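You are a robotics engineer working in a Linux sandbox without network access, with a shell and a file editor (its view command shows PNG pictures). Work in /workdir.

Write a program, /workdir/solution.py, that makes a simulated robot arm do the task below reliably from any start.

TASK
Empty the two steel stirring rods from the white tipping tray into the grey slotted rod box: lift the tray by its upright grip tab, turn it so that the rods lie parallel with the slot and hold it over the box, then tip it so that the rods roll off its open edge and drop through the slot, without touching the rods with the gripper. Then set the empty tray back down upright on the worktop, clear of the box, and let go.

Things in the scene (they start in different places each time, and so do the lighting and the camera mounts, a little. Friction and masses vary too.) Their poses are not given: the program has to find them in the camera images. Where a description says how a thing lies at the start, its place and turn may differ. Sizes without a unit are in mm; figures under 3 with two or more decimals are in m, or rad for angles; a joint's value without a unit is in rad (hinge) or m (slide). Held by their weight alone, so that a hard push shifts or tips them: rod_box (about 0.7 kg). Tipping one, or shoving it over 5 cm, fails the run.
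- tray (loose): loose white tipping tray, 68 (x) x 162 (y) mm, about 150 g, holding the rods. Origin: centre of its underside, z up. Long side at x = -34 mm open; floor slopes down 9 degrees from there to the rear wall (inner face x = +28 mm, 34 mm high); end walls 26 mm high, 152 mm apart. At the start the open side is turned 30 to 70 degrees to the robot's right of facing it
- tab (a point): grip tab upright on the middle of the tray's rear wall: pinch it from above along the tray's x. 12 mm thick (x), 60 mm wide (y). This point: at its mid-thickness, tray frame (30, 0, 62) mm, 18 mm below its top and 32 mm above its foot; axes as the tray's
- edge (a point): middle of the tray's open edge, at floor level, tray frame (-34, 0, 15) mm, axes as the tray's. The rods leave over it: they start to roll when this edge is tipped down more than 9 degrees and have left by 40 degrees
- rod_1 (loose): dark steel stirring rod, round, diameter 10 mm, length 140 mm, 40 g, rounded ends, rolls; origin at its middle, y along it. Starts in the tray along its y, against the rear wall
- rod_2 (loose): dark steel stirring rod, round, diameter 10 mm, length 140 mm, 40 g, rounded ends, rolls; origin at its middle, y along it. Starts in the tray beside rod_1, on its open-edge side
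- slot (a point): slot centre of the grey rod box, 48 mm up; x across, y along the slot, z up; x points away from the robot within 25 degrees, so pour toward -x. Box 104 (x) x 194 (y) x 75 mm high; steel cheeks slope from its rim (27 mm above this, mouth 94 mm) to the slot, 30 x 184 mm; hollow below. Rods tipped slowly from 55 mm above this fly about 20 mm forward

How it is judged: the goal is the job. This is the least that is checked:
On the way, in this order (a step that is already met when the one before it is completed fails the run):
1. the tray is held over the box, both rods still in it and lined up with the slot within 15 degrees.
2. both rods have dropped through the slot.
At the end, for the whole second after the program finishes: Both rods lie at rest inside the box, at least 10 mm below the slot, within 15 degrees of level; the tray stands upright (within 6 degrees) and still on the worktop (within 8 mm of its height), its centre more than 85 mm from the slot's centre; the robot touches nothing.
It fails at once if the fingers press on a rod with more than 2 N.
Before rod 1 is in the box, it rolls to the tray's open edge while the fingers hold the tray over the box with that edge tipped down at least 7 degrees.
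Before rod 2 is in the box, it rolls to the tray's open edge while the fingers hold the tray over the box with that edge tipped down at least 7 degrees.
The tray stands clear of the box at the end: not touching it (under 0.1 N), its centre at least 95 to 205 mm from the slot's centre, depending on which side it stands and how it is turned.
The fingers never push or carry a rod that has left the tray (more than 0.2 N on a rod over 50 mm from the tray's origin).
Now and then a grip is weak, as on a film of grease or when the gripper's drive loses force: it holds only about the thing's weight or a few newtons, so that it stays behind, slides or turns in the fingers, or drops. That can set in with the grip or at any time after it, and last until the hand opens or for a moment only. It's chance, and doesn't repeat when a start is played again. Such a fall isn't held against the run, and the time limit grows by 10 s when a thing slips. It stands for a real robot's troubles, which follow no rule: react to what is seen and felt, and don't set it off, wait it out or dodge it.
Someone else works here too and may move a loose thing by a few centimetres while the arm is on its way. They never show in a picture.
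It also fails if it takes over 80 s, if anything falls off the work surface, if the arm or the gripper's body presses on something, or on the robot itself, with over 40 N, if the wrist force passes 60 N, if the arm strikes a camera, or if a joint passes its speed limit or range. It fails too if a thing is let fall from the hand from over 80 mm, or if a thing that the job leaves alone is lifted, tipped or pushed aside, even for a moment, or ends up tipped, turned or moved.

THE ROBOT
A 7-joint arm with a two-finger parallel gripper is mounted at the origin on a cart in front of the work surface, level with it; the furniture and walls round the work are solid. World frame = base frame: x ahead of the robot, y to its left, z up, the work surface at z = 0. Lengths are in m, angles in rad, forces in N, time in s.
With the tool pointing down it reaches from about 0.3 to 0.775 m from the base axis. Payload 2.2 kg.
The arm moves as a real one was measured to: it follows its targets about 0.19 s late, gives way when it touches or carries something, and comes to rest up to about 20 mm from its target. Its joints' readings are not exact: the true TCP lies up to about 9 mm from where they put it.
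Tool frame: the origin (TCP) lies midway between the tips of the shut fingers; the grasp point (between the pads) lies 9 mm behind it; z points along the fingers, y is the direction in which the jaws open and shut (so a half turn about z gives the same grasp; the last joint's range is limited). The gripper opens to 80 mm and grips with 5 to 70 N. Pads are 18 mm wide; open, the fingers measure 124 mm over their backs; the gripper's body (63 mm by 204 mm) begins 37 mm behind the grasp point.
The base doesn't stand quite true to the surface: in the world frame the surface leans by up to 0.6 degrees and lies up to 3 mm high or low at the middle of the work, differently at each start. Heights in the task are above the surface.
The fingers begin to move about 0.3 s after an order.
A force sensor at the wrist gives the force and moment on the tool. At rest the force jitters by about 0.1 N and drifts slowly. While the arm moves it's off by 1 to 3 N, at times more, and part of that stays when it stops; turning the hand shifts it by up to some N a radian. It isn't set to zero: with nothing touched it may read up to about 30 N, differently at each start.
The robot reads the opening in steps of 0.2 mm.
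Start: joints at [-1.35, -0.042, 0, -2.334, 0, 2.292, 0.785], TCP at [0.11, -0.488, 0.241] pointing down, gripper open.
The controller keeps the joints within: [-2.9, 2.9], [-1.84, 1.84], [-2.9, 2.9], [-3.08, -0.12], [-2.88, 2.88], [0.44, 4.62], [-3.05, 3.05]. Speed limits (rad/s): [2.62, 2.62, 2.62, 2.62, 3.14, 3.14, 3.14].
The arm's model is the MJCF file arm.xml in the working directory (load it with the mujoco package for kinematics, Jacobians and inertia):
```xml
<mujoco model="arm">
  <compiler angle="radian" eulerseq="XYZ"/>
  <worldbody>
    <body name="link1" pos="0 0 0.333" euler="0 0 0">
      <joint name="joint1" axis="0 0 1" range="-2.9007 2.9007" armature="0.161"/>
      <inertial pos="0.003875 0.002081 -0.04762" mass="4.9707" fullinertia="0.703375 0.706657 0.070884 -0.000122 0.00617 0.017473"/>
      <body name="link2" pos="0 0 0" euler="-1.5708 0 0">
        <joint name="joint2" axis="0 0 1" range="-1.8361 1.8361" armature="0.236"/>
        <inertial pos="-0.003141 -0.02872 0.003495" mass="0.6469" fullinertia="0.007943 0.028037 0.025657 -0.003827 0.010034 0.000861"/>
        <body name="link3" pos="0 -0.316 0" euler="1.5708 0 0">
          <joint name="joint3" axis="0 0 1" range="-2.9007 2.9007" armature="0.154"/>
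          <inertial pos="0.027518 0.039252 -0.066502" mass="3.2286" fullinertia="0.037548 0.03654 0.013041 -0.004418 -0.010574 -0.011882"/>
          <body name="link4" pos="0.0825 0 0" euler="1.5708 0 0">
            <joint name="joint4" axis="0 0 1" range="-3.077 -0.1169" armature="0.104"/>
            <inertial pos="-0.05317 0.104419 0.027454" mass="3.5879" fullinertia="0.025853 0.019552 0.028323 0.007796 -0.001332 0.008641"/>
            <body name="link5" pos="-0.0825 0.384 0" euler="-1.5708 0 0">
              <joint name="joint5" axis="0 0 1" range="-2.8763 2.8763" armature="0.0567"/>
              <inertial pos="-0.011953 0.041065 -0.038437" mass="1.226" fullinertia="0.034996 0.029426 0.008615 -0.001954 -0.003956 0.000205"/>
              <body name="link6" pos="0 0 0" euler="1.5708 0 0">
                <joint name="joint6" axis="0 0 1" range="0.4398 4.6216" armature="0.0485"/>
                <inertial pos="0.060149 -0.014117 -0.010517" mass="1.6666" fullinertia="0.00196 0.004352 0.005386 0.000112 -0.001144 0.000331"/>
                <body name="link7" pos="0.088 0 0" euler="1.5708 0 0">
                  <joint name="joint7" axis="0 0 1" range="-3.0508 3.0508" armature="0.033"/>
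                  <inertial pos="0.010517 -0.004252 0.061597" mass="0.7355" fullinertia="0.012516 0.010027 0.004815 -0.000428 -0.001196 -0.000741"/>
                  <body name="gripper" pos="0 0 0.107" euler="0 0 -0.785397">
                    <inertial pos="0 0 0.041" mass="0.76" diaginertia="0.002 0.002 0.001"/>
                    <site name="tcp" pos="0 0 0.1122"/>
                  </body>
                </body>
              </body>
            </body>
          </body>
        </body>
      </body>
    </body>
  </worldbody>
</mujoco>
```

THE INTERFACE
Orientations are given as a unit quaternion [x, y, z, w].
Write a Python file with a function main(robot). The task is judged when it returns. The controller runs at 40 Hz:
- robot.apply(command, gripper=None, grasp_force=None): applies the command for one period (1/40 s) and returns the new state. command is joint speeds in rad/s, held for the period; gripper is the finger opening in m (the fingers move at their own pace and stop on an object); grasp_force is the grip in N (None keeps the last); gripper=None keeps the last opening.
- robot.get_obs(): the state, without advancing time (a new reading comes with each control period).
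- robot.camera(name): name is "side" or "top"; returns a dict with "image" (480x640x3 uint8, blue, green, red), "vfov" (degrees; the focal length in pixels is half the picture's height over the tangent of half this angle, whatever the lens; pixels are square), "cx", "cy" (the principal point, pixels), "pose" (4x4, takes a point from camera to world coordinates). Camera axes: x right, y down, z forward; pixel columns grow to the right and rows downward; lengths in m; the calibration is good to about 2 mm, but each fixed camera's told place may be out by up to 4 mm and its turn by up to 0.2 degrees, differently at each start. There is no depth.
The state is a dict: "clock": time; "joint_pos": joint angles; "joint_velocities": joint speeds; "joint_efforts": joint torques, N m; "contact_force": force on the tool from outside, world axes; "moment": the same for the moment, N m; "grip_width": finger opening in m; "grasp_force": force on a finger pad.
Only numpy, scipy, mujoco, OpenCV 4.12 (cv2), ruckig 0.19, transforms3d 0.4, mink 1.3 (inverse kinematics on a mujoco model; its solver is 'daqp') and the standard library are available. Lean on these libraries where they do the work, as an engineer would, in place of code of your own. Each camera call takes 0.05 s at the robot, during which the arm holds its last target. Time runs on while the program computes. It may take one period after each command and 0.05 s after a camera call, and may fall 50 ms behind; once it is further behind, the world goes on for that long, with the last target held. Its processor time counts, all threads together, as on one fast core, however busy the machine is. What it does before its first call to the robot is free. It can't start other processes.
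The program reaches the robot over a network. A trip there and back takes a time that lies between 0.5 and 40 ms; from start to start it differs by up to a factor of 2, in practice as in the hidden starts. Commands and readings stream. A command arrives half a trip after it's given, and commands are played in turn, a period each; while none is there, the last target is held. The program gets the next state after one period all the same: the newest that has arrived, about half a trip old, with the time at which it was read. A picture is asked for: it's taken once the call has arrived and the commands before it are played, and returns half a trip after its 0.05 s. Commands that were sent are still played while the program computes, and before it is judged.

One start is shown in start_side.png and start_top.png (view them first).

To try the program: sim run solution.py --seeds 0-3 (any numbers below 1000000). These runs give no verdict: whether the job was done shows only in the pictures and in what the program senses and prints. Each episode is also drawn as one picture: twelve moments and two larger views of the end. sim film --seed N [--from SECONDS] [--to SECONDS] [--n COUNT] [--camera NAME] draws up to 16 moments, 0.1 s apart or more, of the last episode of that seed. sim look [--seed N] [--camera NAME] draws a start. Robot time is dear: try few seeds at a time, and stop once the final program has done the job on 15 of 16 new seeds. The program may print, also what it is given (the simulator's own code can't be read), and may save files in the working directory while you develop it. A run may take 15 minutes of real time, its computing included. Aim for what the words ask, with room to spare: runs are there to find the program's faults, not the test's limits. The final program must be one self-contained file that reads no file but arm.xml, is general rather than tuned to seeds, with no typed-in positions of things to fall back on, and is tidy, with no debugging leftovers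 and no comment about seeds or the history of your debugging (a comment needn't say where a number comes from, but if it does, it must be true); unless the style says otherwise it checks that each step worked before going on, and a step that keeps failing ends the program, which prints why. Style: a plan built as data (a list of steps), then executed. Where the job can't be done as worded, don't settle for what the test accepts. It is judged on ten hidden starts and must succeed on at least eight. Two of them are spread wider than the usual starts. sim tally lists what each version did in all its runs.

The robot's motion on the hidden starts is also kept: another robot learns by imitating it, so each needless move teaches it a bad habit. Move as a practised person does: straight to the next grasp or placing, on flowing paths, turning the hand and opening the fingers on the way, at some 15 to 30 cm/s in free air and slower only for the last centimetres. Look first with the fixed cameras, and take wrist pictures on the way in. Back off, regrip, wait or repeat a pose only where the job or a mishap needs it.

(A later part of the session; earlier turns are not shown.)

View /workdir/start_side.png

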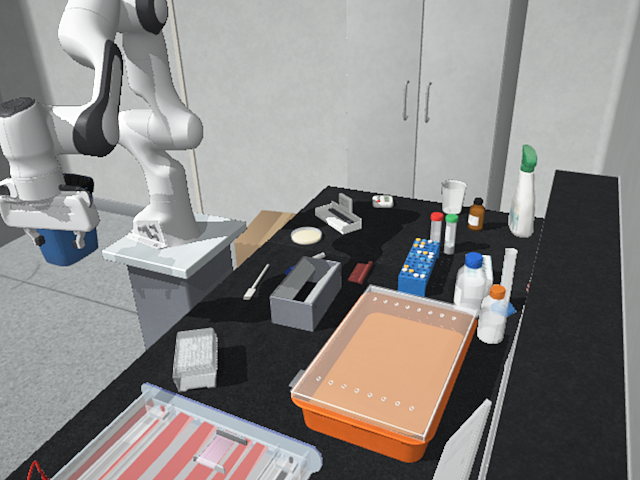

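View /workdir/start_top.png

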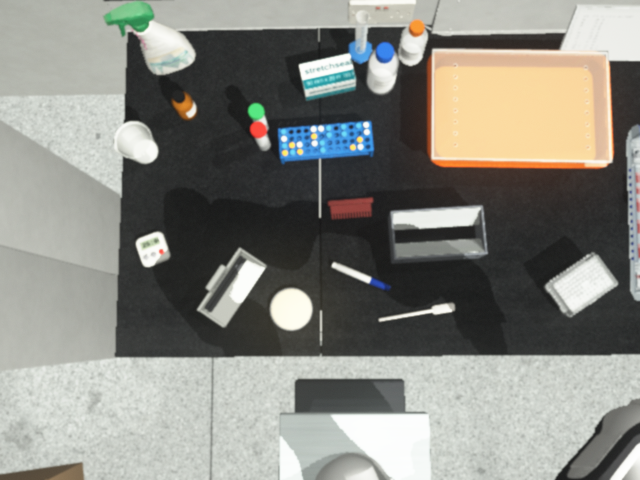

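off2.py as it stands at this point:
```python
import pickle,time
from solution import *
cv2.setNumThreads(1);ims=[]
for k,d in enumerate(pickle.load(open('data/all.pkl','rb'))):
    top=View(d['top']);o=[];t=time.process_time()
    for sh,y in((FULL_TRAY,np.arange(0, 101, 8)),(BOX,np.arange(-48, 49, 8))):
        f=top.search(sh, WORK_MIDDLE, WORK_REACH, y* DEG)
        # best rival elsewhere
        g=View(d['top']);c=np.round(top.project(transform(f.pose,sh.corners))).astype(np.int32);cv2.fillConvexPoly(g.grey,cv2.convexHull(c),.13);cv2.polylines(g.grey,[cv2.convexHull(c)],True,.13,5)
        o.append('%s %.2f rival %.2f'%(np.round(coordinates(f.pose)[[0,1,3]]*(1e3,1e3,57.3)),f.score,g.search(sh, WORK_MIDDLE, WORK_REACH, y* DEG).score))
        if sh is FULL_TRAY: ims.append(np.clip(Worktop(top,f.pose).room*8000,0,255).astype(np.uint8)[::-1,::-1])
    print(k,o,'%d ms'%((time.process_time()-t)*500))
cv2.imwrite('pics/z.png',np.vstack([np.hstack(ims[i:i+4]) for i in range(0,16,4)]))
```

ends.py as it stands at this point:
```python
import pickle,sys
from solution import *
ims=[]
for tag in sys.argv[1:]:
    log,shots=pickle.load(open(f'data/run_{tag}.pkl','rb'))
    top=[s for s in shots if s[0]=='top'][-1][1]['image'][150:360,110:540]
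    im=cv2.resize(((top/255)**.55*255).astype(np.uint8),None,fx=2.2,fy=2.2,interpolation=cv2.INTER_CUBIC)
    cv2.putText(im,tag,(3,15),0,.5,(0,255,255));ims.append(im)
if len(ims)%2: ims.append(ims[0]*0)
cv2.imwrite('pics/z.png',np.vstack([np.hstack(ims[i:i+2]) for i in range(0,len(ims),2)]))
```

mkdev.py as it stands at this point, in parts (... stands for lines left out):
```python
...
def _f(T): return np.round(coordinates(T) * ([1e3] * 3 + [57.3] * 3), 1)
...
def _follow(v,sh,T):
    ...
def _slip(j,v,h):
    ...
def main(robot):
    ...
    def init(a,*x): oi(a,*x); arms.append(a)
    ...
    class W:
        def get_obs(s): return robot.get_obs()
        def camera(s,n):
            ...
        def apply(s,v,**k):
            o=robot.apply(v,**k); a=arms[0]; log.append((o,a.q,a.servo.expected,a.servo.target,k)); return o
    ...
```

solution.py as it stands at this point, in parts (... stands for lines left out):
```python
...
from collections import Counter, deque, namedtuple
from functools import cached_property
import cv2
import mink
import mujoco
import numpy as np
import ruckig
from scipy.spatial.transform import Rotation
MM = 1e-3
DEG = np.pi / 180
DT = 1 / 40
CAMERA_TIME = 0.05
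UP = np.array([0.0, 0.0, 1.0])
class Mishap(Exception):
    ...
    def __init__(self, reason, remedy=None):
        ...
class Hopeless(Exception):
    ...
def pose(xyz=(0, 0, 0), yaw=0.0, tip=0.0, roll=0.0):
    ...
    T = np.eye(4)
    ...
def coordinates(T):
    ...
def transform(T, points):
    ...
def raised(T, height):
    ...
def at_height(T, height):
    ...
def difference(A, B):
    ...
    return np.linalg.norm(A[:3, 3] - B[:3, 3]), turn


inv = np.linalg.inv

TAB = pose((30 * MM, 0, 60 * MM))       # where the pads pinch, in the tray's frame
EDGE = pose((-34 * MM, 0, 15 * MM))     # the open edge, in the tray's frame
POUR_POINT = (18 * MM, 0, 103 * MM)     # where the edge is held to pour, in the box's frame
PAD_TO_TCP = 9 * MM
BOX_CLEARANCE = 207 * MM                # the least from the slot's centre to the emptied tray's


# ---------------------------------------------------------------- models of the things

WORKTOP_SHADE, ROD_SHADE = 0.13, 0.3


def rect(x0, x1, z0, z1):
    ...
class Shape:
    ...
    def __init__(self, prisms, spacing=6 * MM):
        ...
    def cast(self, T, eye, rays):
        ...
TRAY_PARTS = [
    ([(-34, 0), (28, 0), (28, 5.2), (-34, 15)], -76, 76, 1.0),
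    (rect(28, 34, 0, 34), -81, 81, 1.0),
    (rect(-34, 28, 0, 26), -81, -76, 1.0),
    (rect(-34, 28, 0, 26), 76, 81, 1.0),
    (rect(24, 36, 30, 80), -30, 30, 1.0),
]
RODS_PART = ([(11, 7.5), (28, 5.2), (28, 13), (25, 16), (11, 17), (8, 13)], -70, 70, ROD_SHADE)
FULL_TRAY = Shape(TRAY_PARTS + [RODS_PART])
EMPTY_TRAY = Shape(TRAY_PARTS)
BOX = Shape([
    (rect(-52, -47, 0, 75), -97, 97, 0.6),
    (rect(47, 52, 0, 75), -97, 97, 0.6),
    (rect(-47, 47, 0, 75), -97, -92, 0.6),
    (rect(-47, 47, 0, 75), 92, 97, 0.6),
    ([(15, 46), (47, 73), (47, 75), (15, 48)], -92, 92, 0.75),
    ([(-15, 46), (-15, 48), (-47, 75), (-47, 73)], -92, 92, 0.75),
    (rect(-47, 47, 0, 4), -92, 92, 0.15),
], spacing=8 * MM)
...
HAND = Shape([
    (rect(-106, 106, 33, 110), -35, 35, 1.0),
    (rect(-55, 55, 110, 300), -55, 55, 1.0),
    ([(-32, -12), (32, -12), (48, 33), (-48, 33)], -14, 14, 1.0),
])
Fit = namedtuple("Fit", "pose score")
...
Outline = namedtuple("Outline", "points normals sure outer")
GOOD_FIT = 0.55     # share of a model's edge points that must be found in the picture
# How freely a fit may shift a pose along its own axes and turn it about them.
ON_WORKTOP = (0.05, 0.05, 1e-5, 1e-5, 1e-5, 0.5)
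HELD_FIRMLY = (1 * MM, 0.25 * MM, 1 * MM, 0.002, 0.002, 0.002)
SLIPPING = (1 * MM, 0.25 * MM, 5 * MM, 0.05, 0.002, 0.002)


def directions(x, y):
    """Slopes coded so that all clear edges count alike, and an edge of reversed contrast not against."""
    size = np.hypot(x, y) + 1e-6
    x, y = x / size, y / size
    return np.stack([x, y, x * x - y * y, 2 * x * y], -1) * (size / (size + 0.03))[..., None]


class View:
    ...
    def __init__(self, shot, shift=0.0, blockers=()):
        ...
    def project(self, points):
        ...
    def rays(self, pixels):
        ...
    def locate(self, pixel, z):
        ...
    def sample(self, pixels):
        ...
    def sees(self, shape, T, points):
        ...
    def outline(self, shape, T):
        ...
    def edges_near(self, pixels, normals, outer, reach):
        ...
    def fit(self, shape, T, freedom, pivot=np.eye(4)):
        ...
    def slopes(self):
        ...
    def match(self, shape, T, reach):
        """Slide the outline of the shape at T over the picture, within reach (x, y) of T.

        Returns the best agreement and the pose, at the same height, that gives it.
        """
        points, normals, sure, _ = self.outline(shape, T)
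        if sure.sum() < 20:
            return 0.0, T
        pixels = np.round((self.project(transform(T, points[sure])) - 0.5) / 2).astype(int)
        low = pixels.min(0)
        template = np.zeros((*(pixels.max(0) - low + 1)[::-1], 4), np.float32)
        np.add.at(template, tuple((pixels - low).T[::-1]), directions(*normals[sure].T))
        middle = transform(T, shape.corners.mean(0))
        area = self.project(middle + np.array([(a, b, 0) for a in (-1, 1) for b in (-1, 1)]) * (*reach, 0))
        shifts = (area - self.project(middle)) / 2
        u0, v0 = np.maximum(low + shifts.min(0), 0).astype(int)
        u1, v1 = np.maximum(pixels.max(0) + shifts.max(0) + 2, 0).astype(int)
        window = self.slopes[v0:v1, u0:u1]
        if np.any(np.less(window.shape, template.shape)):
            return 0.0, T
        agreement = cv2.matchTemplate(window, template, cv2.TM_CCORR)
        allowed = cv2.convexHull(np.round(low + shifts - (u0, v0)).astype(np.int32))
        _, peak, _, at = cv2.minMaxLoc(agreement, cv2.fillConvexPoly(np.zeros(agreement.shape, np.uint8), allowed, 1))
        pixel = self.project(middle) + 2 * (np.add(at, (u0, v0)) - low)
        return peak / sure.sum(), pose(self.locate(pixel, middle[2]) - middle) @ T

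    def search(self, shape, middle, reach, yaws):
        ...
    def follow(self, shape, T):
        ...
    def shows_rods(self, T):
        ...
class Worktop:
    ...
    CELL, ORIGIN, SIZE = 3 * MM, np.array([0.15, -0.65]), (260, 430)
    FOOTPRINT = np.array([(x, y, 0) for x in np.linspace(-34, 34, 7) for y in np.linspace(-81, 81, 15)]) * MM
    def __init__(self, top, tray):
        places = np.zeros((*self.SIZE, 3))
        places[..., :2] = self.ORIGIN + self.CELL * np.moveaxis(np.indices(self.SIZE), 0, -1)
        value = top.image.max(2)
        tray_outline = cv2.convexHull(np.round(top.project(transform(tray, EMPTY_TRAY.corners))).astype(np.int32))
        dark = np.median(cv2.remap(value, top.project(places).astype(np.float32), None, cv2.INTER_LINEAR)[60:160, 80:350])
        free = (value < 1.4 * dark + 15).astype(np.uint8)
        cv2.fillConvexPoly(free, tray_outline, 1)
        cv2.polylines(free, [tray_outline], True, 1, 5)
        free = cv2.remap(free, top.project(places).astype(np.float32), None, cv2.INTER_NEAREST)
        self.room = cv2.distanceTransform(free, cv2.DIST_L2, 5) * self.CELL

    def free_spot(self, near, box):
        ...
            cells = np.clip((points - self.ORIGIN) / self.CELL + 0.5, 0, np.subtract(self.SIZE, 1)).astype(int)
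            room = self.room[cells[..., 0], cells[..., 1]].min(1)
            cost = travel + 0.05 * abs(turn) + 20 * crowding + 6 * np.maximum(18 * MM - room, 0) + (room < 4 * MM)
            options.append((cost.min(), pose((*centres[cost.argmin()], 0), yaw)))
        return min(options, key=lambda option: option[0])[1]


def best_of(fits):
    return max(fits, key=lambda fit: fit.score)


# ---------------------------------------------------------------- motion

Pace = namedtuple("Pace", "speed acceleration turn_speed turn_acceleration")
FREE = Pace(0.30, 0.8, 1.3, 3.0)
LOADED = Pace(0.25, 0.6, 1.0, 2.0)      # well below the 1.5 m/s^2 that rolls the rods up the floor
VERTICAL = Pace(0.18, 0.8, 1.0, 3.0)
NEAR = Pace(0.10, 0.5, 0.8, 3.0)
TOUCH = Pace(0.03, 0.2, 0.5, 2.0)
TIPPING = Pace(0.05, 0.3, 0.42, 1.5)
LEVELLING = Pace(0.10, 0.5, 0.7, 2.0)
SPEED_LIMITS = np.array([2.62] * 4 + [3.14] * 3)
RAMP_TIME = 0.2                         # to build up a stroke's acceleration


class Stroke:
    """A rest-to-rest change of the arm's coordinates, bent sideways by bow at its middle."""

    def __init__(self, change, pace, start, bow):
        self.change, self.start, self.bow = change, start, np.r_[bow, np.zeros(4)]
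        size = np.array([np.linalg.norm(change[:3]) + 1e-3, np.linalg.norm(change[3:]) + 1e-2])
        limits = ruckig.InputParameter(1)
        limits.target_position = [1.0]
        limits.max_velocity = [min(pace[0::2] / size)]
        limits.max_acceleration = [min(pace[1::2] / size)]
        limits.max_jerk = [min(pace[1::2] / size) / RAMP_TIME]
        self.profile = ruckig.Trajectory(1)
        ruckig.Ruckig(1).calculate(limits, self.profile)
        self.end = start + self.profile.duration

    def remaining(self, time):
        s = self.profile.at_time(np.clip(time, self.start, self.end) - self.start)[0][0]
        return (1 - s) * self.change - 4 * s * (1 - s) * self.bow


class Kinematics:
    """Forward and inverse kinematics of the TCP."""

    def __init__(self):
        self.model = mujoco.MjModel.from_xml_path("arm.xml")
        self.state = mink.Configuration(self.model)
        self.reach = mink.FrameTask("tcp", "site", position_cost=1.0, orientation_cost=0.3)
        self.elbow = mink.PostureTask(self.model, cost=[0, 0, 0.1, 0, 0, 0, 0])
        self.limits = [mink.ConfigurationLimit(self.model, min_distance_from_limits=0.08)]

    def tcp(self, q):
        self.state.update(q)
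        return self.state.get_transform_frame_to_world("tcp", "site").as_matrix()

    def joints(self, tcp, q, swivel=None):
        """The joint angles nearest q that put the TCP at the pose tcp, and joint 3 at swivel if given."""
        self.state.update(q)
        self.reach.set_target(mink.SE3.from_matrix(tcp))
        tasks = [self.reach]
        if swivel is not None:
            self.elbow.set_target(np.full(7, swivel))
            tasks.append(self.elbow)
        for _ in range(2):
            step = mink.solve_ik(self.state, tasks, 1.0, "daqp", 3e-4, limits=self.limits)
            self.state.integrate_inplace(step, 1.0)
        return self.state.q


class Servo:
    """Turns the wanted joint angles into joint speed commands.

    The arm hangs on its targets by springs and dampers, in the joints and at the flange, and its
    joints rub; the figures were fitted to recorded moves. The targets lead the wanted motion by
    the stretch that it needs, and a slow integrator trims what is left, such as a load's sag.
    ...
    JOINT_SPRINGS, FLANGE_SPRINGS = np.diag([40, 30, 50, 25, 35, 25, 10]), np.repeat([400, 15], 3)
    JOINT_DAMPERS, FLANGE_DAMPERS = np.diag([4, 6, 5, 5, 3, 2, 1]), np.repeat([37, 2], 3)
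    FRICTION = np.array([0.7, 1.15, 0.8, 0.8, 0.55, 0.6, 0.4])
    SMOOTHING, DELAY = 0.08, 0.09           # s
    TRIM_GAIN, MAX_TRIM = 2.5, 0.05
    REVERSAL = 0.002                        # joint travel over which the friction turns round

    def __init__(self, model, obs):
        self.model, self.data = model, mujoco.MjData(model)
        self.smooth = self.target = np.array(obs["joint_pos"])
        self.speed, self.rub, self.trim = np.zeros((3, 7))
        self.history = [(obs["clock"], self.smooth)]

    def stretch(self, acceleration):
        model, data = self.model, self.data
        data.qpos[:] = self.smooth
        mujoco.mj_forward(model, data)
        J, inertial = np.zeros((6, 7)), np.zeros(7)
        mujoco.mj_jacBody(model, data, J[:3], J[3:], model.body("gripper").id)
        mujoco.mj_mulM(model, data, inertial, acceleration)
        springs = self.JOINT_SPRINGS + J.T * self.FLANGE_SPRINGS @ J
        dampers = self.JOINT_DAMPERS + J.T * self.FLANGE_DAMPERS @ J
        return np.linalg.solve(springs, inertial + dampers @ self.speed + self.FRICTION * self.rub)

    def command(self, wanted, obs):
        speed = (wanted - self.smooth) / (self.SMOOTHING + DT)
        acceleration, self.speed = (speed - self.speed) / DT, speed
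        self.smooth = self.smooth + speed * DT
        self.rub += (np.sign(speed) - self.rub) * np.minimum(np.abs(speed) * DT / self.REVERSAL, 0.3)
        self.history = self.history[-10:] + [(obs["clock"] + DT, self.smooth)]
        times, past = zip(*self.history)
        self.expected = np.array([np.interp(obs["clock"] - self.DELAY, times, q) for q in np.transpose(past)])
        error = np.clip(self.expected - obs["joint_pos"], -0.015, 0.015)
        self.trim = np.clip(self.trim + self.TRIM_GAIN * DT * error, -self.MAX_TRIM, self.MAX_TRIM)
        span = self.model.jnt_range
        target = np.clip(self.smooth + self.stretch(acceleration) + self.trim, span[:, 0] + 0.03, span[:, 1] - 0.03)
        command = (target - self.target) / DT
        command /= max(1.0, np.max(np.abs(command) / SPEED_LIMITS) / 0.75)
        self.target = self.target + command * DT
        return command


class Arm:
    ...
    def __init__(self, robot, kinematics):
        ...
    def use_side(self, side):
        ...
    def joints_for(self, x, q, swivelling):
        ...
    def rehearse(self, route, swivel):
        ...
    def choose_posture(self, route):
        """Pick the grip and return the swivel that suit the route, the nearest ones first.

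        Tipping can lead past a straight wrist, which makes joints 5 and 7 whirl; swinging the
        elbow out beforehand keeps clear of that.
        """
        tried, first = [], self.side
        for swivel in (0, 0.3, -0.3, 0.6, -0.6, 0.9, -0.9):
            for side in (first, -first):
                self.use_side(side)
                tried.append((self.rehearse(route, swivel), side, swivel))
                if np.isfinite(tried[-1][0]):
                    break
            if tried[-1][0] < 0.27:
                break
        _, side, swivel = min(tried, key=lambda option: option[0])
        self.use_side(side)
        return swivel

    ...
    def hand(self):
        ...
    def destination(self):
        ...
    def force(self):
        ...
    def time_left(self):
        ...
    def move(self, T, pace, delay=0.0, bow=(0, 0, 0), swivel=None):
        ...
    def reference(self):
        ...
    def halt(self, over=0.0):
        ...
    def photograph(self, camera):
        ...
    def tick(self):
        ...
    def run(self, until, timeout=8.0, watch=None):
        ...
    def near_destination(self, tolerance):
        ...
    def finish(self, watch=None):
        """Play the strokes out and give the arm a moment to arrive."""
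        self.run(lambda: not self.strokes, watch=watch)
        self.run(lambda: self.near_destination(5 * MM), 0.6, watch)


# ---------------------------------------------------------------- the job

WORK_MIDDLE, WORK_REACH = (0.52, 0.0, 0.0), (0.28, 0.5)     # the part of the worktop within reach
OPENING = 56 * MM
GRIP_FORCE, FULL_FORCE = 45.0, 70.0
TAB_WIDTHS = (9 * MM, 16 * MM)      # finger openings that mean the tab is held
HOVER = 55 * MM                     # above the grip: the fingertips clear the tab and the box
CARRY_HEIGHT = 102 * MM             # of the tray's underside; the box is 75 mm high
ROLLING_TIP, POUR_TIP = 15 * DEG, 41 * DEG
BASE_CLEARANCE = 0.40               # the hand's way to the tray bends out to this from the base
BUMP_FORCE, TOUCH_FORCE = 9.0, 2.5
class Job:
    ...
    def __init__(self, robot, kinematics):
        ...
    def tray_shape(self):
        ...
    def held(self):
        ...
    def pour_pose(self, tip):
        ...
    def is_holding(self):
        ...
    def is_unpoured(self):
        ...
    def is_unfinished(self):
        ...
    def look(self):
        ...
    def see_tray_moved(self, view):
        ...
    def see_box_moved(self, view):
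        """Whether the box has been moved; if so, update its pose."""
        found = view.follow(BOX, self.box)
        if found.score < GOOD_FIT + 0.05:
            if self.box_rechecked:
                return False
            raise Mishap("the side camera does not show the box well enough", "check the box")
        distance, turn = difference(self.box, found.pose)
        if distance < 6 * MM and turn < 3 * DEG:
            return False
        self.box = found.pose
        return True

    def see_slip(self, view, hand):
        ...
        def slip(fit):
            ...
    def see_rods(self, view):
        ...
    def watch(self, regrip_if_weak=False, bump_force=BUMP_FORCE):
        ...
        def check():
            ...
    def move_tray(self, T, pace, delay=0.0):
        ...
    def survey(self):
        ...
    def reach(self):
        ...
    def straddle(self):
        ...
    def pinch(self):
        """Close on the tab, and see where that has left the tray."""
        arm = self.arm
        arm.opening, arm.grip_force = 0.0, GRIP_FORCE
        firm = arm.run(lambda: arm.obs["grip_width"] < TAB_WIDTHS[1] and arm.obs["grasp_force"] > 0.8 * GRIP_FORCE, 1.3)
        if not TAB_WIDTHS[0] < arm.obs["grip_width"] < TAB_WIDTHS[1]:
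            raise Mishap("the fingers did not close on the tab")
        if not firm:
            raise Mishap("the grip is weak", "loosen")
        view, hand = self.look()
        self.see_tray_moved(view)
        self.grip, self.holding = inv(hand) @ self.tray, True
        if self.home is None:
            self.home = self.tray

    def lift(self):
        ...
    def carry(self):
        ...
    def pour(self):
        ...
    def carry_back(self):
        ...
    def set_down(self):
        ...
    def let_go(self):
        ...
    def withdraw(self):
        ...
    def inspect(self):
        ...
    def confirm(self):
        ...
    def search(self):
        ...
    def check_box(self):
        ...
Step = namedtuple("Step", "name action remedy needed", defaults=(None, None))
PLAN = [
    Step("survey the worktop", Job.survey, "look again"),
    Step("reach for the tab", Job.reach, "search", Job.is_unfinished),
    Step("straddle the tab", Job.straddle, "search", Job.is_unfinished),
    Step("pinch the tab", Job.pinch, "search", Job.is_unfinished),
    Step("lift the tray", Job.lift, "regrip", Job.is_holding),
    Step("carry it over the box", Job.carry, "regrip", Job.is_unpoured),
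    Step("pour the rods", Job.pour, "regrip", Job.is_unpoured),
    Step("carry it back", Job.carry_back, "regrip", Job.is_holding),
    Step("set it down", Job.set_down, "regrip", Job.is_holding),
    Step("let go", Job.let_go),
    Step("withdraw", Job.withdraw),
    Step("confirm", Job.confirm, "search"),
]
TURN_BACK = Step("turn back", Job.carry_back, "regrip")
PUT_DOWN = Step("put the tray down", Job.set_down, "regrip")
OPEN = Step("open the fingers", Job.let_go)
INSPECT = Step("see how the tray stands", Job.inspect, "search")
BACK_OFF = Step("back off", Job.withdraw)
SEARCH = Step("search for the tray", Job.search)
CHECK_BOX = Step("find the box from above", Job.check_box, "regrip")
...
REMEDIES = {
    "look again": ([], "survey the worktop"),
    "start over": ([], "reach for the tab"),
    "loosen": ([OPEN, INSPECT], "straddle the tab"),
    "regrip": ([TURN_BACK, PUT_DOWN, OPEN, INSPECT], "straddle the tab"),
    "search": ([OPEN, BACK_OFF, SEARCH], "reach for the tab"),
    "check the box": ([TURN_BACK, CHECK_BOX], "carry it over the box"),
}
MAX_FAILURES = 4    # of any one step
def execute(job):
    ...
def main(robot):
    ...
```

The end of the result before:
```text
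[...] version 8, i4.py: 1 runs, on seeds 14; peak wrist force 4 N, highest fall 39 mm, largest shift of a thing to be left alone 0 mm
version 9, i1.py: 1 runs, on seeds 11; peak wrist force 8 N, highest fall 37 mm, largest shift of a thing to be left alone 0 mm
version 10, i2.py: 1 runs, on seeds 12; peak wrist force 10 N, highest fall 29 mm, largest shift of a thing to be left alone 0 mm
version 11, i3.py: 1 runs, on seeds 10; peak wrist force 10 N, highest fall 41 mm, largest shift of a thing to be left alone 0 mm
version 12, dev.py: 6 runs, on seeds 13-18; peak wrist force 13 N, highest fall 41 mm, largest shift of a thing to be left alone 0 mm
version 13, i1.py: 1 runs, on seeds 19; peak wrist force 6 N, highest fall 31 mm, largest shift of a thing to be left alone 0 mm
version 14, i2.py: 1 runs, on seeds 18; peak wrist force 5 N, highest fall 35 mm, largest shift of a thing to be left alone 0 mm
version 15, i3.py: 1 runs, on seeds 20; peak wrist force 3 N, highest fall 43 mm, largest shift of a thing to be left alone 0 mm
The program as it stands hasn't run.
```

```bash
cd /workdir; python - <<'E'
s=open('/workdir/solution.py').read()
def rep(a,b):
    global s
    assert s.count(a)==1,(a,s.count(a)); s=s.replace(a,b)
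rep('''        allowed = cv2.convexHull(np.round(low + shifts - (u0, v0)).astype(np.int32))
        _, peak, _, at = cv2.minMaxLoc(agreement, cv2.fillConvexPoly(np.zeros(agreement.shape, np.uint8), allowed, 1))
''','''        allowed = np.zeros(agreement.shape, np.uint8)
        cv2.fillConvexPoly(allowed, hull(low + shifts - (u0, v0)), 1)
        _, peak, _, at = cv2.minMaxLoc(agreement, allowed)
''')
rep('''def best_of(fits):
    return max(fits, key=lambda fit: fit.score)


''','')
rep('''def directions(x, y):
    """Slopes coded so that all clear edges count alike, and an edge of reversed contrast not against."""''','''def best_of(fits):
    return max(fits, key=lambda fit: fit.score)


def hull(pixels):
    return cv2.convexHull(np.round(pixels).astype(np.int32))


def directions(x, y):
    """Slopes coded for matching: all clear edges count alike, and reversed contrast counts as nil."""''')
rep('''        value = top.image.max(2)
        tray_outline = cv2.convexHull(np.round(top.project(transform(tray, EMPTY_TRAY.corners))).astype(np.int32))
        dark = np.median(cv2.remap(value, top.project(places).astype(np.float32), None, cv2.INTER_LINEAR)[60:160, 80:350])
''','''        pixels, value = top.project(places).astype(np.float32), top.image.max(2)
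        central = np.all(np.abs(places - WORK_MIDDLE)[..., :2] < 0.6 * np.array(WORK_REACH), -1)
        dark = np.median(cv2.remap(value, pixels, None, cv2.INTER_LINEAR)[central])
''')
rep('''        cv2.fillConvexPoly(free, tray_outline, 1)
''','''        tray_outline = hull(top.project(transform(tray, EMPTY_TRAY.corners)))
        cv2.fillConvexPoly(free, tray_outline, 1)
''')
rep("cv2.remap(free, top.project(places).astype(np.float32), None","cv2.remap(free, pixels, None")
line="WORK_MIDDLE, WORK_REACH = (0.52, 0.0, 0.0), (0.28, 0.5)     # the part of the worktop within reach\n"
rep(line,"")
rep("emptied tray's\n","emptied tray's\n"+line.replace("the part of the worktop within reach","the area that is searched"))
rep('''        target = np.clip(self.smooth + self.stretch(acceleration) + self.trim, span[:, 0] + 0.03, span[:, 1] - 0.03)
        command = (target - self.target) / DT
''','''        target = self.smooth + self.stretch(acceleration) + self.trim
        command = (np.clip(target, span[:, 0] + 0.03, span[:, 1] - 0.03) - self.target) / DT
''')
rep('''        firm = arm.run(lambda: arm.obs["grip_width"] < TAB_WIDTHS[1] and arm.obs["grasp_force"] > 0.8 * GRIP_FORCE, 1.3)
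''','''        firm = arm.run(lambda: arm.obs["grip_width"] < TAB_WIDTHS[1]
                       and arm.obs["grasp_force"] > 0.8 * GRIP_FORCE, 1.3)
''')
rep("joints rub; the figures were fitted to recorded moves. The targets lead the wanted motion by\n    the stretch that it needs, and a slow integrator trims what is left, such as a load's sag.","joints rub; the figures are rounded from a fit to recorded moves. The targets lead the wanted\n    motion by the stretch that it needs, and a slow integrator trims the rest, such as a load's sag.")
rep('''    def stretch(self, acceleration):
''','''    def stretch(self, acceleration):
        """How far the targets must lie ahead of the joints to drive the present motion."""
''')
rep("            if tried[-1][0] < 0.27:","            if tried[-1][0] < CALM_TURN:")
rep("RAMP_TIME = 0.2 ","CALM_TURN = 0.27                        # of any joint, in an eighth of the tipping move\nRAMP_TIME = 0.2 ")
rep("self.expected = np.array","expected = np.array");rep("np.clip(self.expected -","np.clip(expected -")
rep("GOOD_FIT + 0.05","GOOD_FIT + 0.05")
open('/workdir/solution.py','w').write(s)
E
sed -i 's/a.servo.expected/a.servo.smooth/' mkdev.py; python mkdev.py; OMP_NUM_THREADS=1 python off2.py | head -3
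sed 's/^POUR_POINT = (18/POUR_POINT = (30/' dev.py > i1.py; sed 's/^POUR_POINT = (18/POUR_POINT = (6/' dev.py > i2.py
sim run i1.py --seeds 21-22 | grep -E "^seed|peaks|Done|Giving|TAG| s, "; sim run i2.py --seeds 21 | grep -E "^seed|peaks|Done|Giving|TAG| s, "; sim tally | tail -3; python ends.py $(ls -t data/run_* | head -3 | sed 's/.*_//;s/.pkl//')
```

View /workdir/pics/z.png

```text
0 ['[472. 223.  73.] 0.98 rival 0.58', '[ 492. -180.  -22.] 0.99 rival 0.36'] 275 ms
1 ['[ 418. -266.   52.] 0.95 rival 0.55', '[567. 165.  21.] 0.98 rival 0.31'] 292 ms
2 ['[427. 271.  39.] 0.99 rival 0.51', '[ 602. -138.  -19.] 1.00 rival 0.36'] 252 ms
seed 21: ran (17.77 s, 0.42 s of it while the program computed)
  peaks (forces smoothed over 0.04 s; joint_speed as a share of its limit): {'wrist_N': 3.89, 'joint_speed': 0.47}
    Done: the tray was tipped over the slot, and stands empty and upright, clear of the box.
    TAG 2376
seed 22: ran (17.62 s, 0.44 s of it while the program computed)
  peaks (forces smoothed over 0.04 s; joint_speed as a share of its limit): {'wrist_N': 3.81, 'joint_speed': 0.56}
    Done: the tray was tipped over the slot, and stands empty and upright, clear of the box.
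    TAG 2377
seed 21 drawn, picture: /workdir/pics/film_48_21.png
seed 22 drawn, picture: /workdir/pics/film_48_22.png
seed 21: ran (17.81 s, 0.4 s of it while the program computed)
  peaks (forces smoothed over 0.04 s; joint_speed as a share of its limit): {'wrist_N': 3.88, 'joint_speed': 0.54}
    Done: the tray was tipped over the slot, and stands empty and upright, clear of the box.
    TAG 2411
seed 21 drawn, picture: /workdir/pics/film_49_21.png
version 16, i1.py: 2 runs, on seeds 21-22; peak wrist force 4 N, highest fall 66 mm, largest shift of a thing to be left alone 0 mm
version 17, i2.py: 1 runs, on seeds 21; peak wrist force 4 N, highest fall 38 mm, largest shift of a thing to be left alone 0 mm
The program as it stands hasn't run.
```

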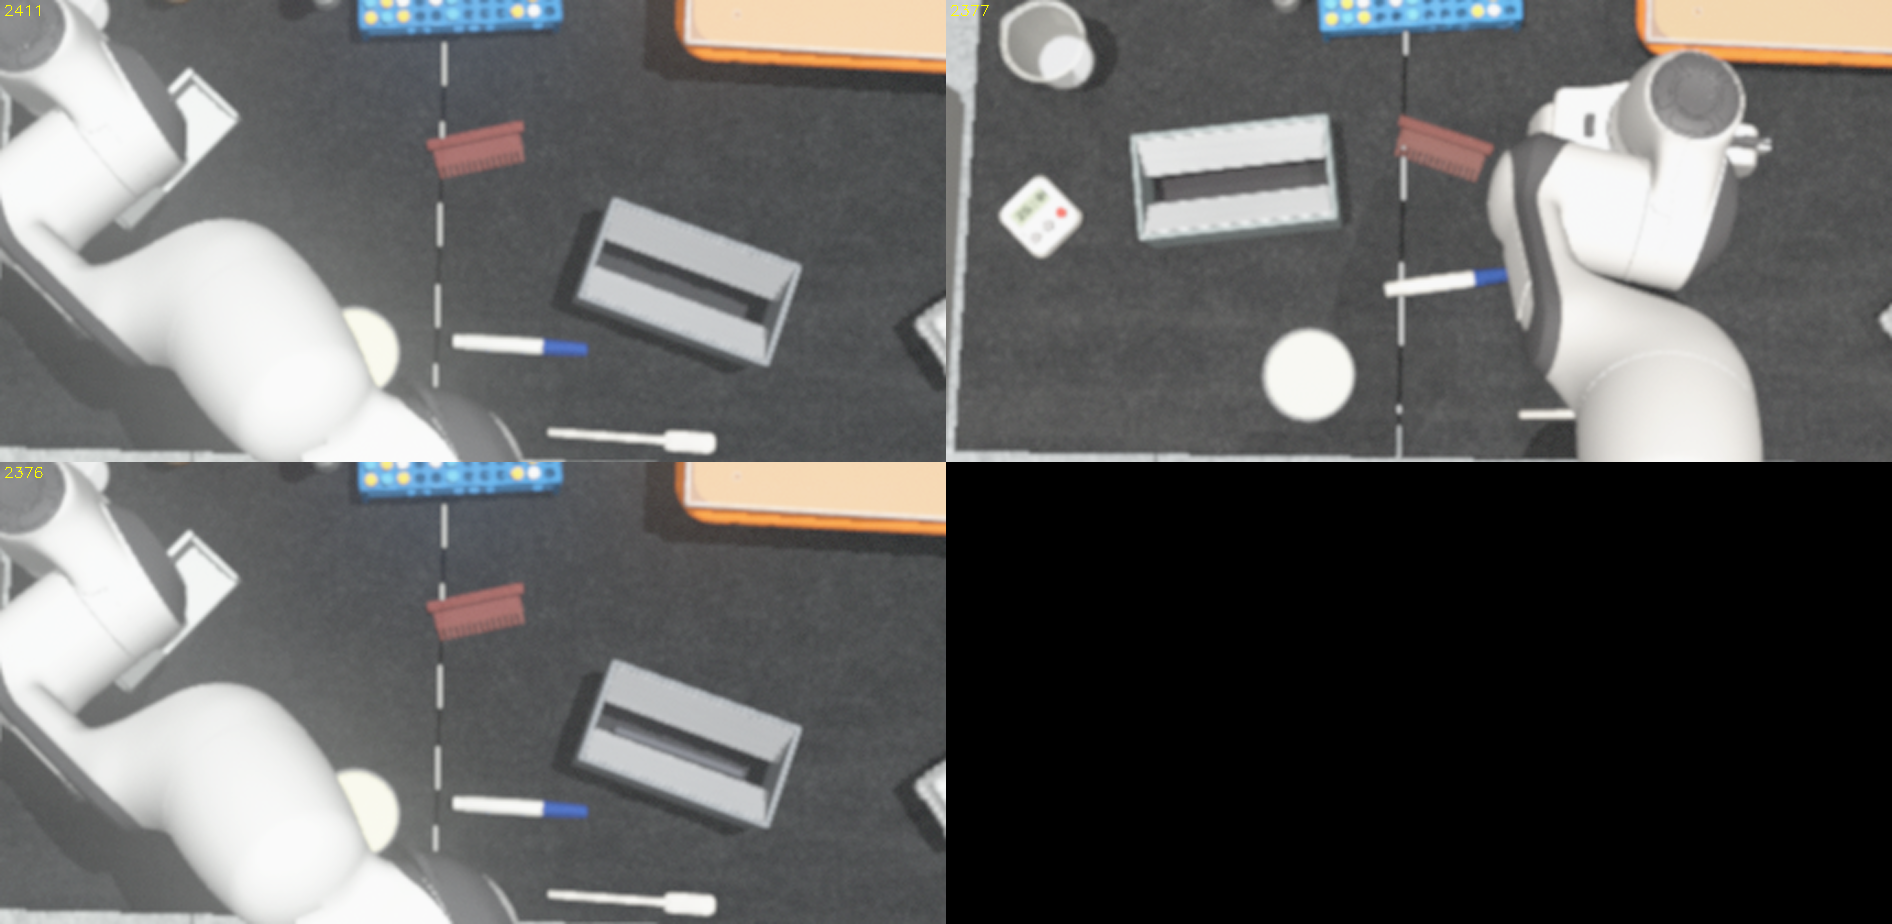

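```bash
cd /workdir; sim run solution.py --seeds 1000-1007 | grep -v "printed:"
```

```text
seed 1000: ran (18.47 s, 0.47 s of it while the program computed)
  peaks (forces smoothed over 0.04 s; joint_speed as a share of its limit): {'wrist_N': 5.62, 'joint_speed': 0.57}; upsets: ['rod_box was moved 30 mm at 3.6 s']
    Done: the tray was tipped over the slot, and stands empty and upright, clear of the box.
seed 1001: ran (17.32 s, 0.34 s of it while the program computed)
  peaks (forces smoothed over 0.04 s; joint_speed as a share of its limit): {'wrist_N': 3.6, 'joint_speed': 0.55}
    Done: the tray was tipped over the slot, and stands empty and upright, clear of the box.
seed 1002: ran (16.96 s, 0.38 s of it while the program computed)
  peaks (forces smoothed over 0.04 s; joint_speed as a share of its limit): {'wrist_N': 3.74, 'joint_speed': 0.57}
    Done: the tray was tipped over the slot, and stands empty and upright, clear of the box.
seed 1003: ran (19.36 s, 0.41 s of it while the program computed)
  peaks (forces smoothed over 0.04 s; joint_speed as a share of its limit): {'wrist_N': 3.73, 'joint_speed': 0.57}; upsets: ['rod_box was moved 34 mm at 1.7 s']
    Done: the tray was tipped over the slot, and stands empty and upright, clear of the box.
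seed 1004: ran (18.92 s, 0.42 s of it while the program computed)
  peaks (forces smoothed over 0.04 s; joint_speed as a share of its limit): {'wrist_N': 4.39, 'joint_speed': 0.57}; upsets: ['rod_box was moved 32 mm at 2.0 s']
    Done: the tray was tipped over the slot, and stands empty and upright, clear of the box.
seed 1005: ran (17.69 s, 0.36 s of it while the program computed)
  peaks (forces smoothed over 0.04 s; joint_speed as a share of its limit): {'wrist_N': 3.8, 'joint_speed': 0.55}
    Done: the tray was tipped over the slot, and stands empty and upright, clear of the box.
seed 1006: ran (18.47 s, 0.5 s of it while the program computed)
  peaks (forces smoothed over 0.04 s; joint_speed as a share of its limit): {'wrist_N': 3.66, 'joint_speed': 0.57}; upsets: ['rod_box was moved 27 mm at 8.2 s']
    Done: the tray was tipped over the slot, and stands empty and upright, clear of the box.
seed 1007: ran (20.25 s, 0.49 s of it while the program computed)
  peaks (forces smoothed over 0.04 s; joint_speed as a share of its limit): {'wrist_N': 6.85, 'joint_speed': 0.59}; upsets: ['rod_box was moved 19 mm at 4.8 s']
    5.8 s, lift the tray: the grip has gone weak.
    Done: the tray was tipped over the slot, and stands empty and upright, clear of the box.
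seed 1000 drawn, picture: /workdir/pics/film_57_1000.png
seed 1001 drawn, picture: /workdir/pics/film_57_1001.png
seed 1002 drawn, picture: /workdir/pics/film_57_1002.png
seed 1003 drawn, picture: /workdir/pics/film_57_1003.png
seed 1004 drawn, picture: /workdir/pics/film_57_1004.png
seed 1005 drawn, picture: /workdir/pics/film_57_1005.png
seed 1006 drawn, picture: /workdir/pics/film_57_1006.png
seed 1007 drawn, picture: /workdir/pics/film_57_1007.png
8 run
```

```bash
cd /workdir; sim run solution.py --seeds 1008-1015 | grep -v "printed:\|drawn"; sim tally | tail -2; python - <<'E'
import cv2,glob,numpy as np
for k,seeds in enumerate((range(1000,1008),range(1008,1016))):
    t=[]
    for s in seeds:
        im=cv2.imread(glob.glob(f'pics/film_*_{s}.png')[-1])[675:]
        a=np.hstack([im[130:340,100:520],im[130:340,800:1060]])
        a=cv2.resize(((a/255)**.6*255).astype(np.uint8),None,fx=1.45,fy=1.45,interpolation=cv2.INTER_CUBIC);cv2.putText(a,str(s),(3,15),0,.6,(0,255,255));t.append(a)
    cv2.imwrite(f'pics/e{k}.png',np.vstack([np.hstack(t[i:i+2]) for i in range(0,8,2)]))
E
```

View /workdir/pics/e0.png

View /workdir/pics/e1.png

```text
seed 1008: ran (16.69 s, 0.47 s of it while the program computed)
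  peaks (forces smoothed over 0.04 s; joint_speed as a share of its limit): {'wrist_N': 4.84, 'joint_speed': 0.33}; upsets: ['rod_box was moved 19 mm at 6.1 s']
    Done: the tray was tipped over the slot, and stands empty and upright, clear of the box.
seed 1009: ran (17.72 s, 0.38 s of it while the program computed)
  peaks (forces smoothed over 0.04 s; joint_speed as a share of its limit): {'wrist_N': 4.24, 'joint_speed': 0.42}; upsets: ['rod_box was moved 32 mm at 1.9 s']
    Done: the tray was tipped over the slot, and stands empty and upright, clear of the box.
seed 1010: ran (20.07 s, 0.36 s of it while the program computed)
  peaks (forces smoothed over 0.04 s; joint_speed as a share of its limit): {'wrist_N': 3.99, 'joint_speed': 0.38}
    4.5 s, lift the tray: the grip has gone weak.
    Done: the tray was tipped over the slot, and stands empty and upright, clear of the box.
seed 1011: ran (25.37 s, 0.36 s of it while the program computed)
  peaks (forces smoothed over 0.04 s; joint_speed as a share of its limit): {'wrist_N': 3.39, 'joint_speed': 0.59}; upsets: ['rod_box was moved 32 mm at 15.4 s']
    6.0 s, lift the tray: the grip has gone weak.
    9.3 s, lift the tray: the grip has gone weak.
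    Done: the tray was tipped over the slot, and stands empty and upright, clear of the box.
seed 1012: ran (16.53 s, 0.39 s of it while the program computed)
  peaks (forces smoothed over 0.04 s; joint_speed as a share of its limit): {'wrist_N': 4.31, 'joint_speed': 0.47}
    Done: the tray was tipped over the slot, and stands empty and upright, clear of the box.
seed 1013: ran (18.19 s, 0.39 s of it while the program computed)
  peaks (forces smoothed over 0.04 s; joint_speed as a share of its limit): {'wrist_N': 3.79, 'joint_speed': 0.45}; upsets: ['rod_box was moved 30 mm at 8.3 s']
    Done: the tray was tipped over the slot, and stands empty and upright, clear of the box.
seed 1014: ran (14.74 s, 0.4 s of it while the program computed)
  peaks (forces smoothed over 0.04 s; joint_speed as a share of its limit): {'wrist_N': 4.9, 'joint_speed': 0.41}
    Done: the tray was tipped over the slot, and stands empty and upright, clear of the box.
seed 1015: ran (18.42 s, 0.47 s of it while the program computed)
  peaks (forces smoothed over 0.04 s; joint_speed as a share of its limit): {'wrist_N': 3.54, 'joint_speed': 0.57}; upsets: ['rod_box was moved 29 mm at 7.9 s']
    Done: the tray was tipped over the slot, and stands empty and upright, clear of the box.
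8 run
version 17, i2.py: 1 runs, on seeds 21; peak wrist force 4 N, highest fall 38 mm, largest shift of a thing to be left alone 0 mm
version 18, solution.py as it stands: 16 runs, on seeds 1000-1015; peak wrist force 7 N, highest fall 51 mm, largest shift of a thing to be left alone 0 mm
```

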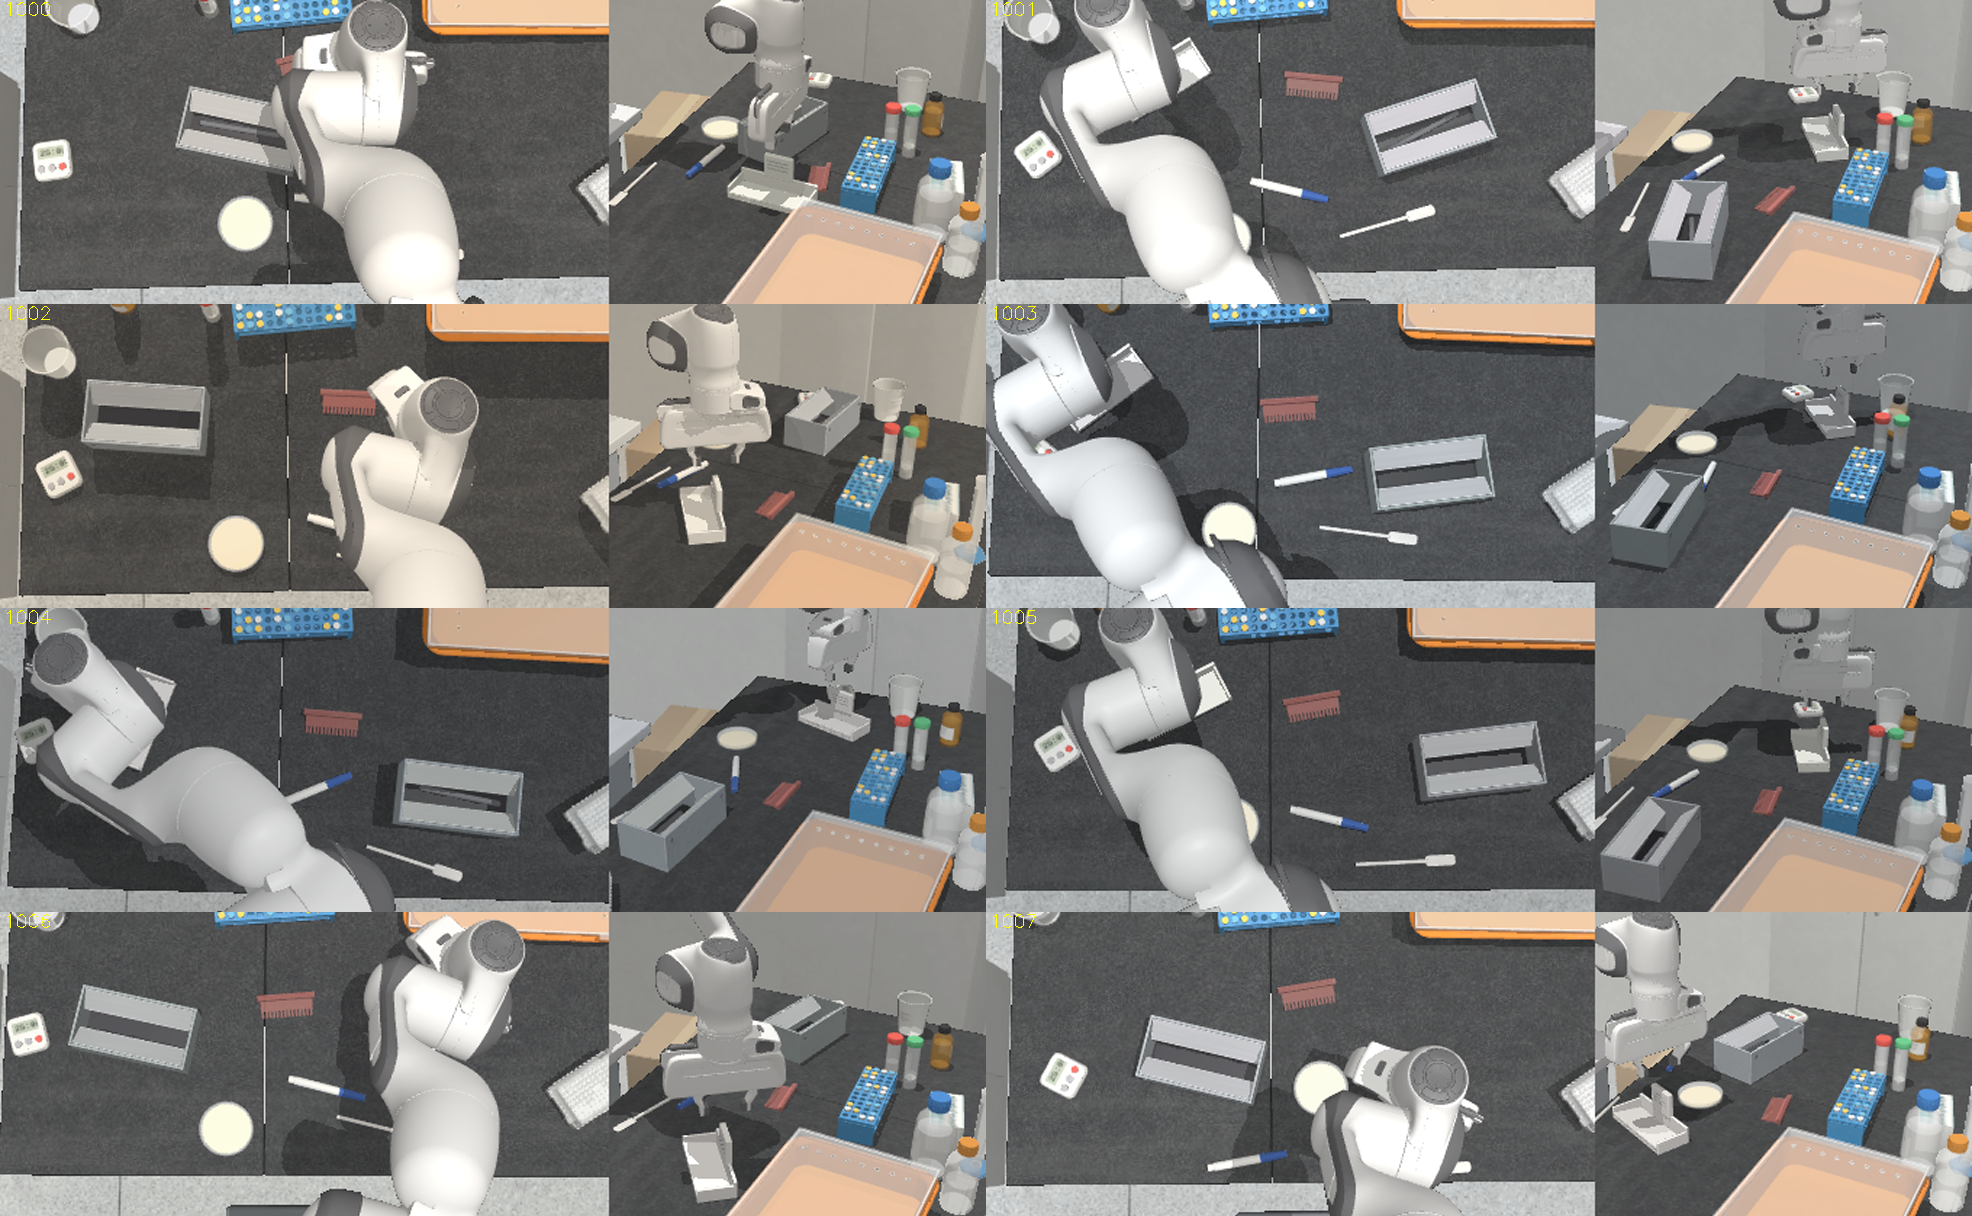

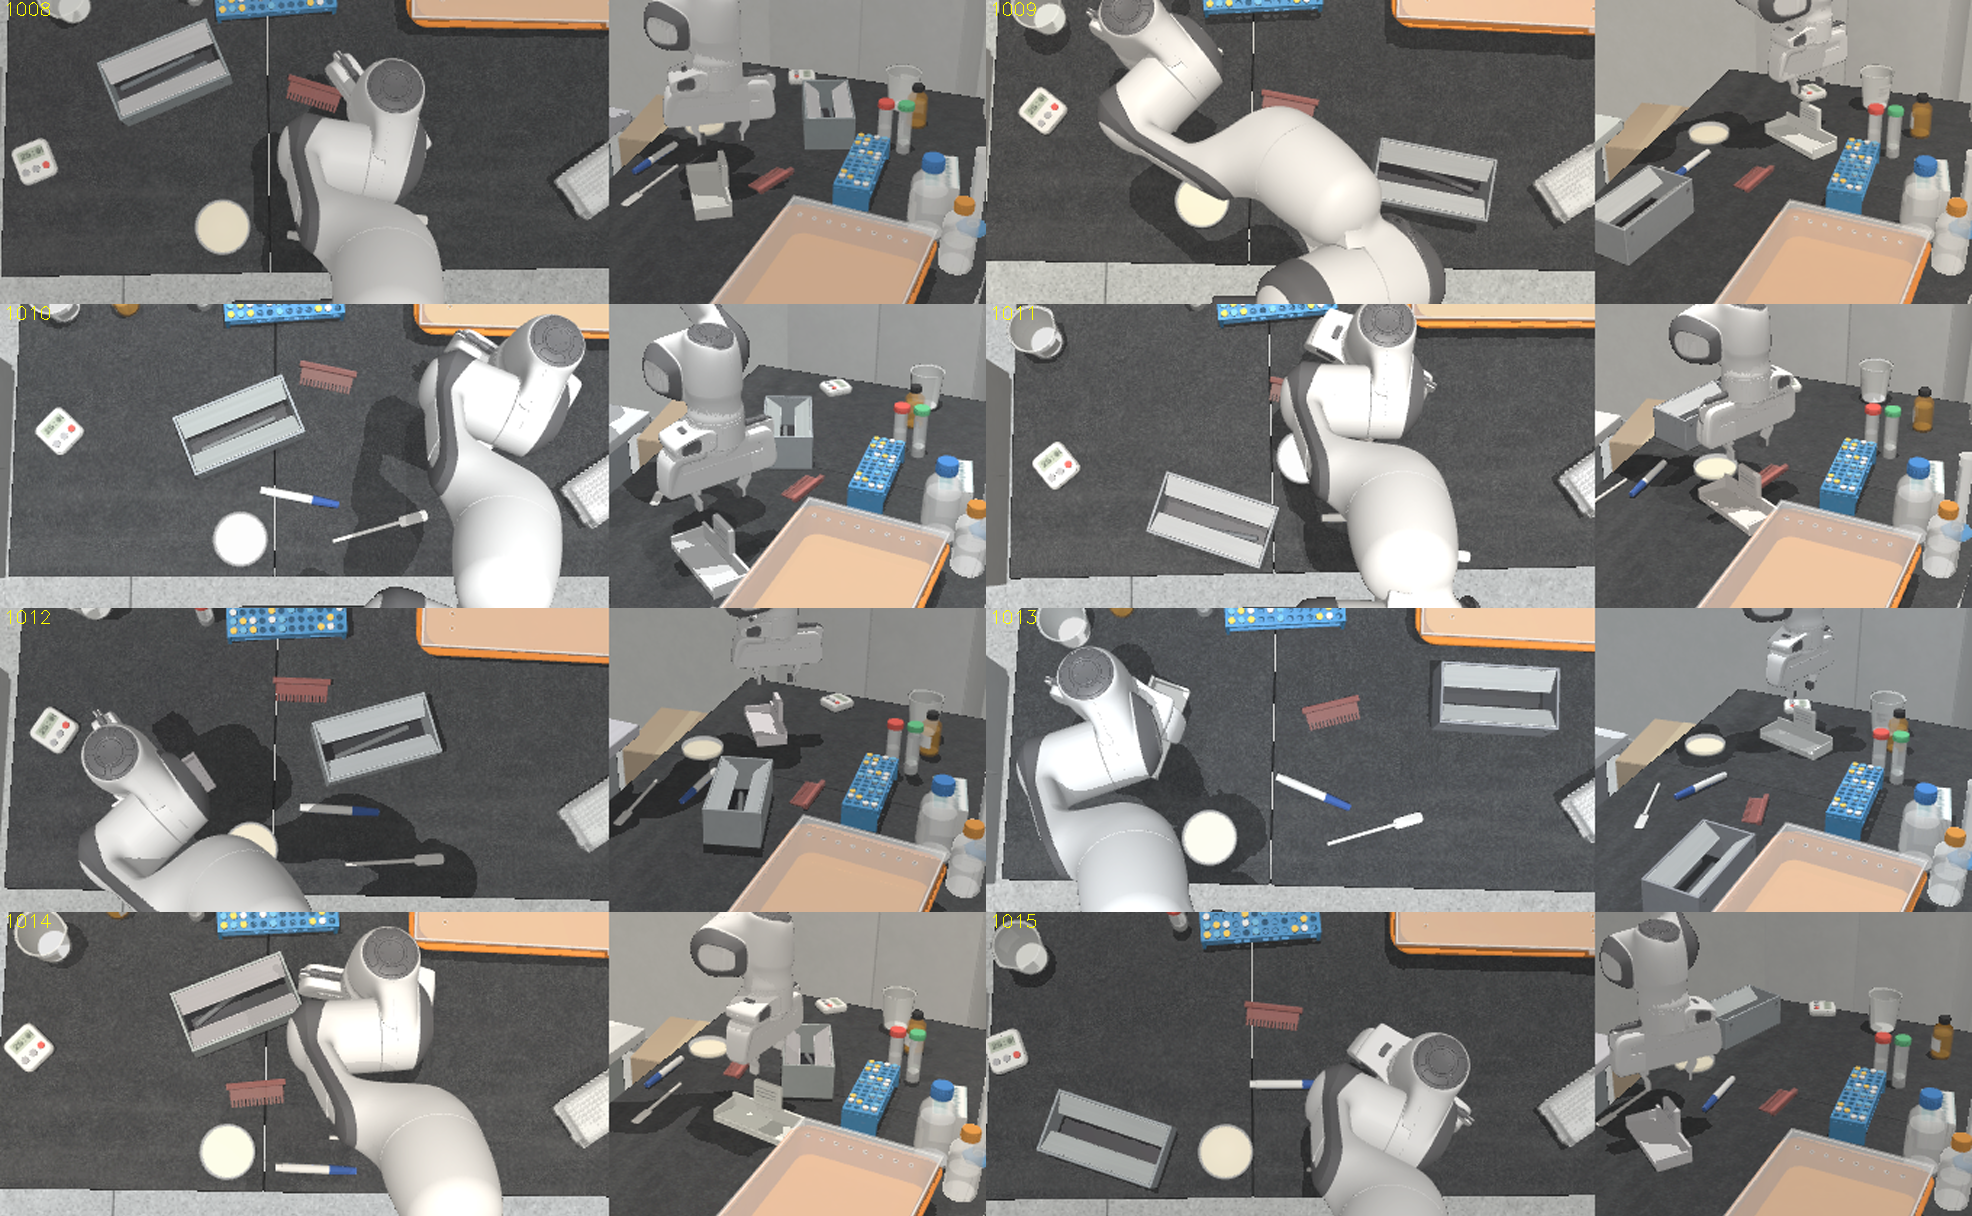

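```bash
cd /workdir; python - <<'E'
import pickle,glob,numpy as np
for f in sorted(glob.glob('data/run_*')):
    log,_=pickle.load(open(f,'rb'));g=[];on=False
    for o,*_,k in log:
        if k['gripper']!=0: on=False
        elif o['grasp_force']>36: on=True
        if on: g.append(o['grasp_force'])
    print(f[-8:-4],'%.0f'%min(g),end=' | ')
E
mkdir -p dev; for f in *.py; do [ $f = solution.py ] || mv $f dev/; done; mv data dev/; rm -rf __pycache__; echo; ls; grep -n "print\|open(" solution.py; sim tally | tail -1
```

```text
1297 50 | 1298 50 | 1301 0 | 1302 49 | 1548 45 | 1549 45 | 1554 45 | 1555 45 | 1582 44 | 1585 44 | 1588 45 | 1607 45 | 1807 45 | 1826 44 | 1846 45 | 1865 44 | 2057 45 | 2076 6 | 2098 45 | 2121 45 | 2122 45 | 2123 44 | 2124 44 | 2153 45 | 2161 44 | 2273 45 | 2293 44 | 2312 0 | 2376 44 | 2377 45 | 2411 44 | 
arm.xml
dev
pics
solution.py
start_side.png
start_top.png
961:            print(f"{job.arm.obs['clock']:.1f} s, {step.name}: {mishap}.")
977:        print(f"Giving up: {reason}.")
979:        print("Done: the tray was tipped over the slot, and stands empty and upright, clear of the box.")
version 18, solution.py as it stands: 16 runs, on seeds 1000-1015; peak wrist force 7 N, highest fall 51 mm, largest shift of a thing to be left alone 0 mm
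```

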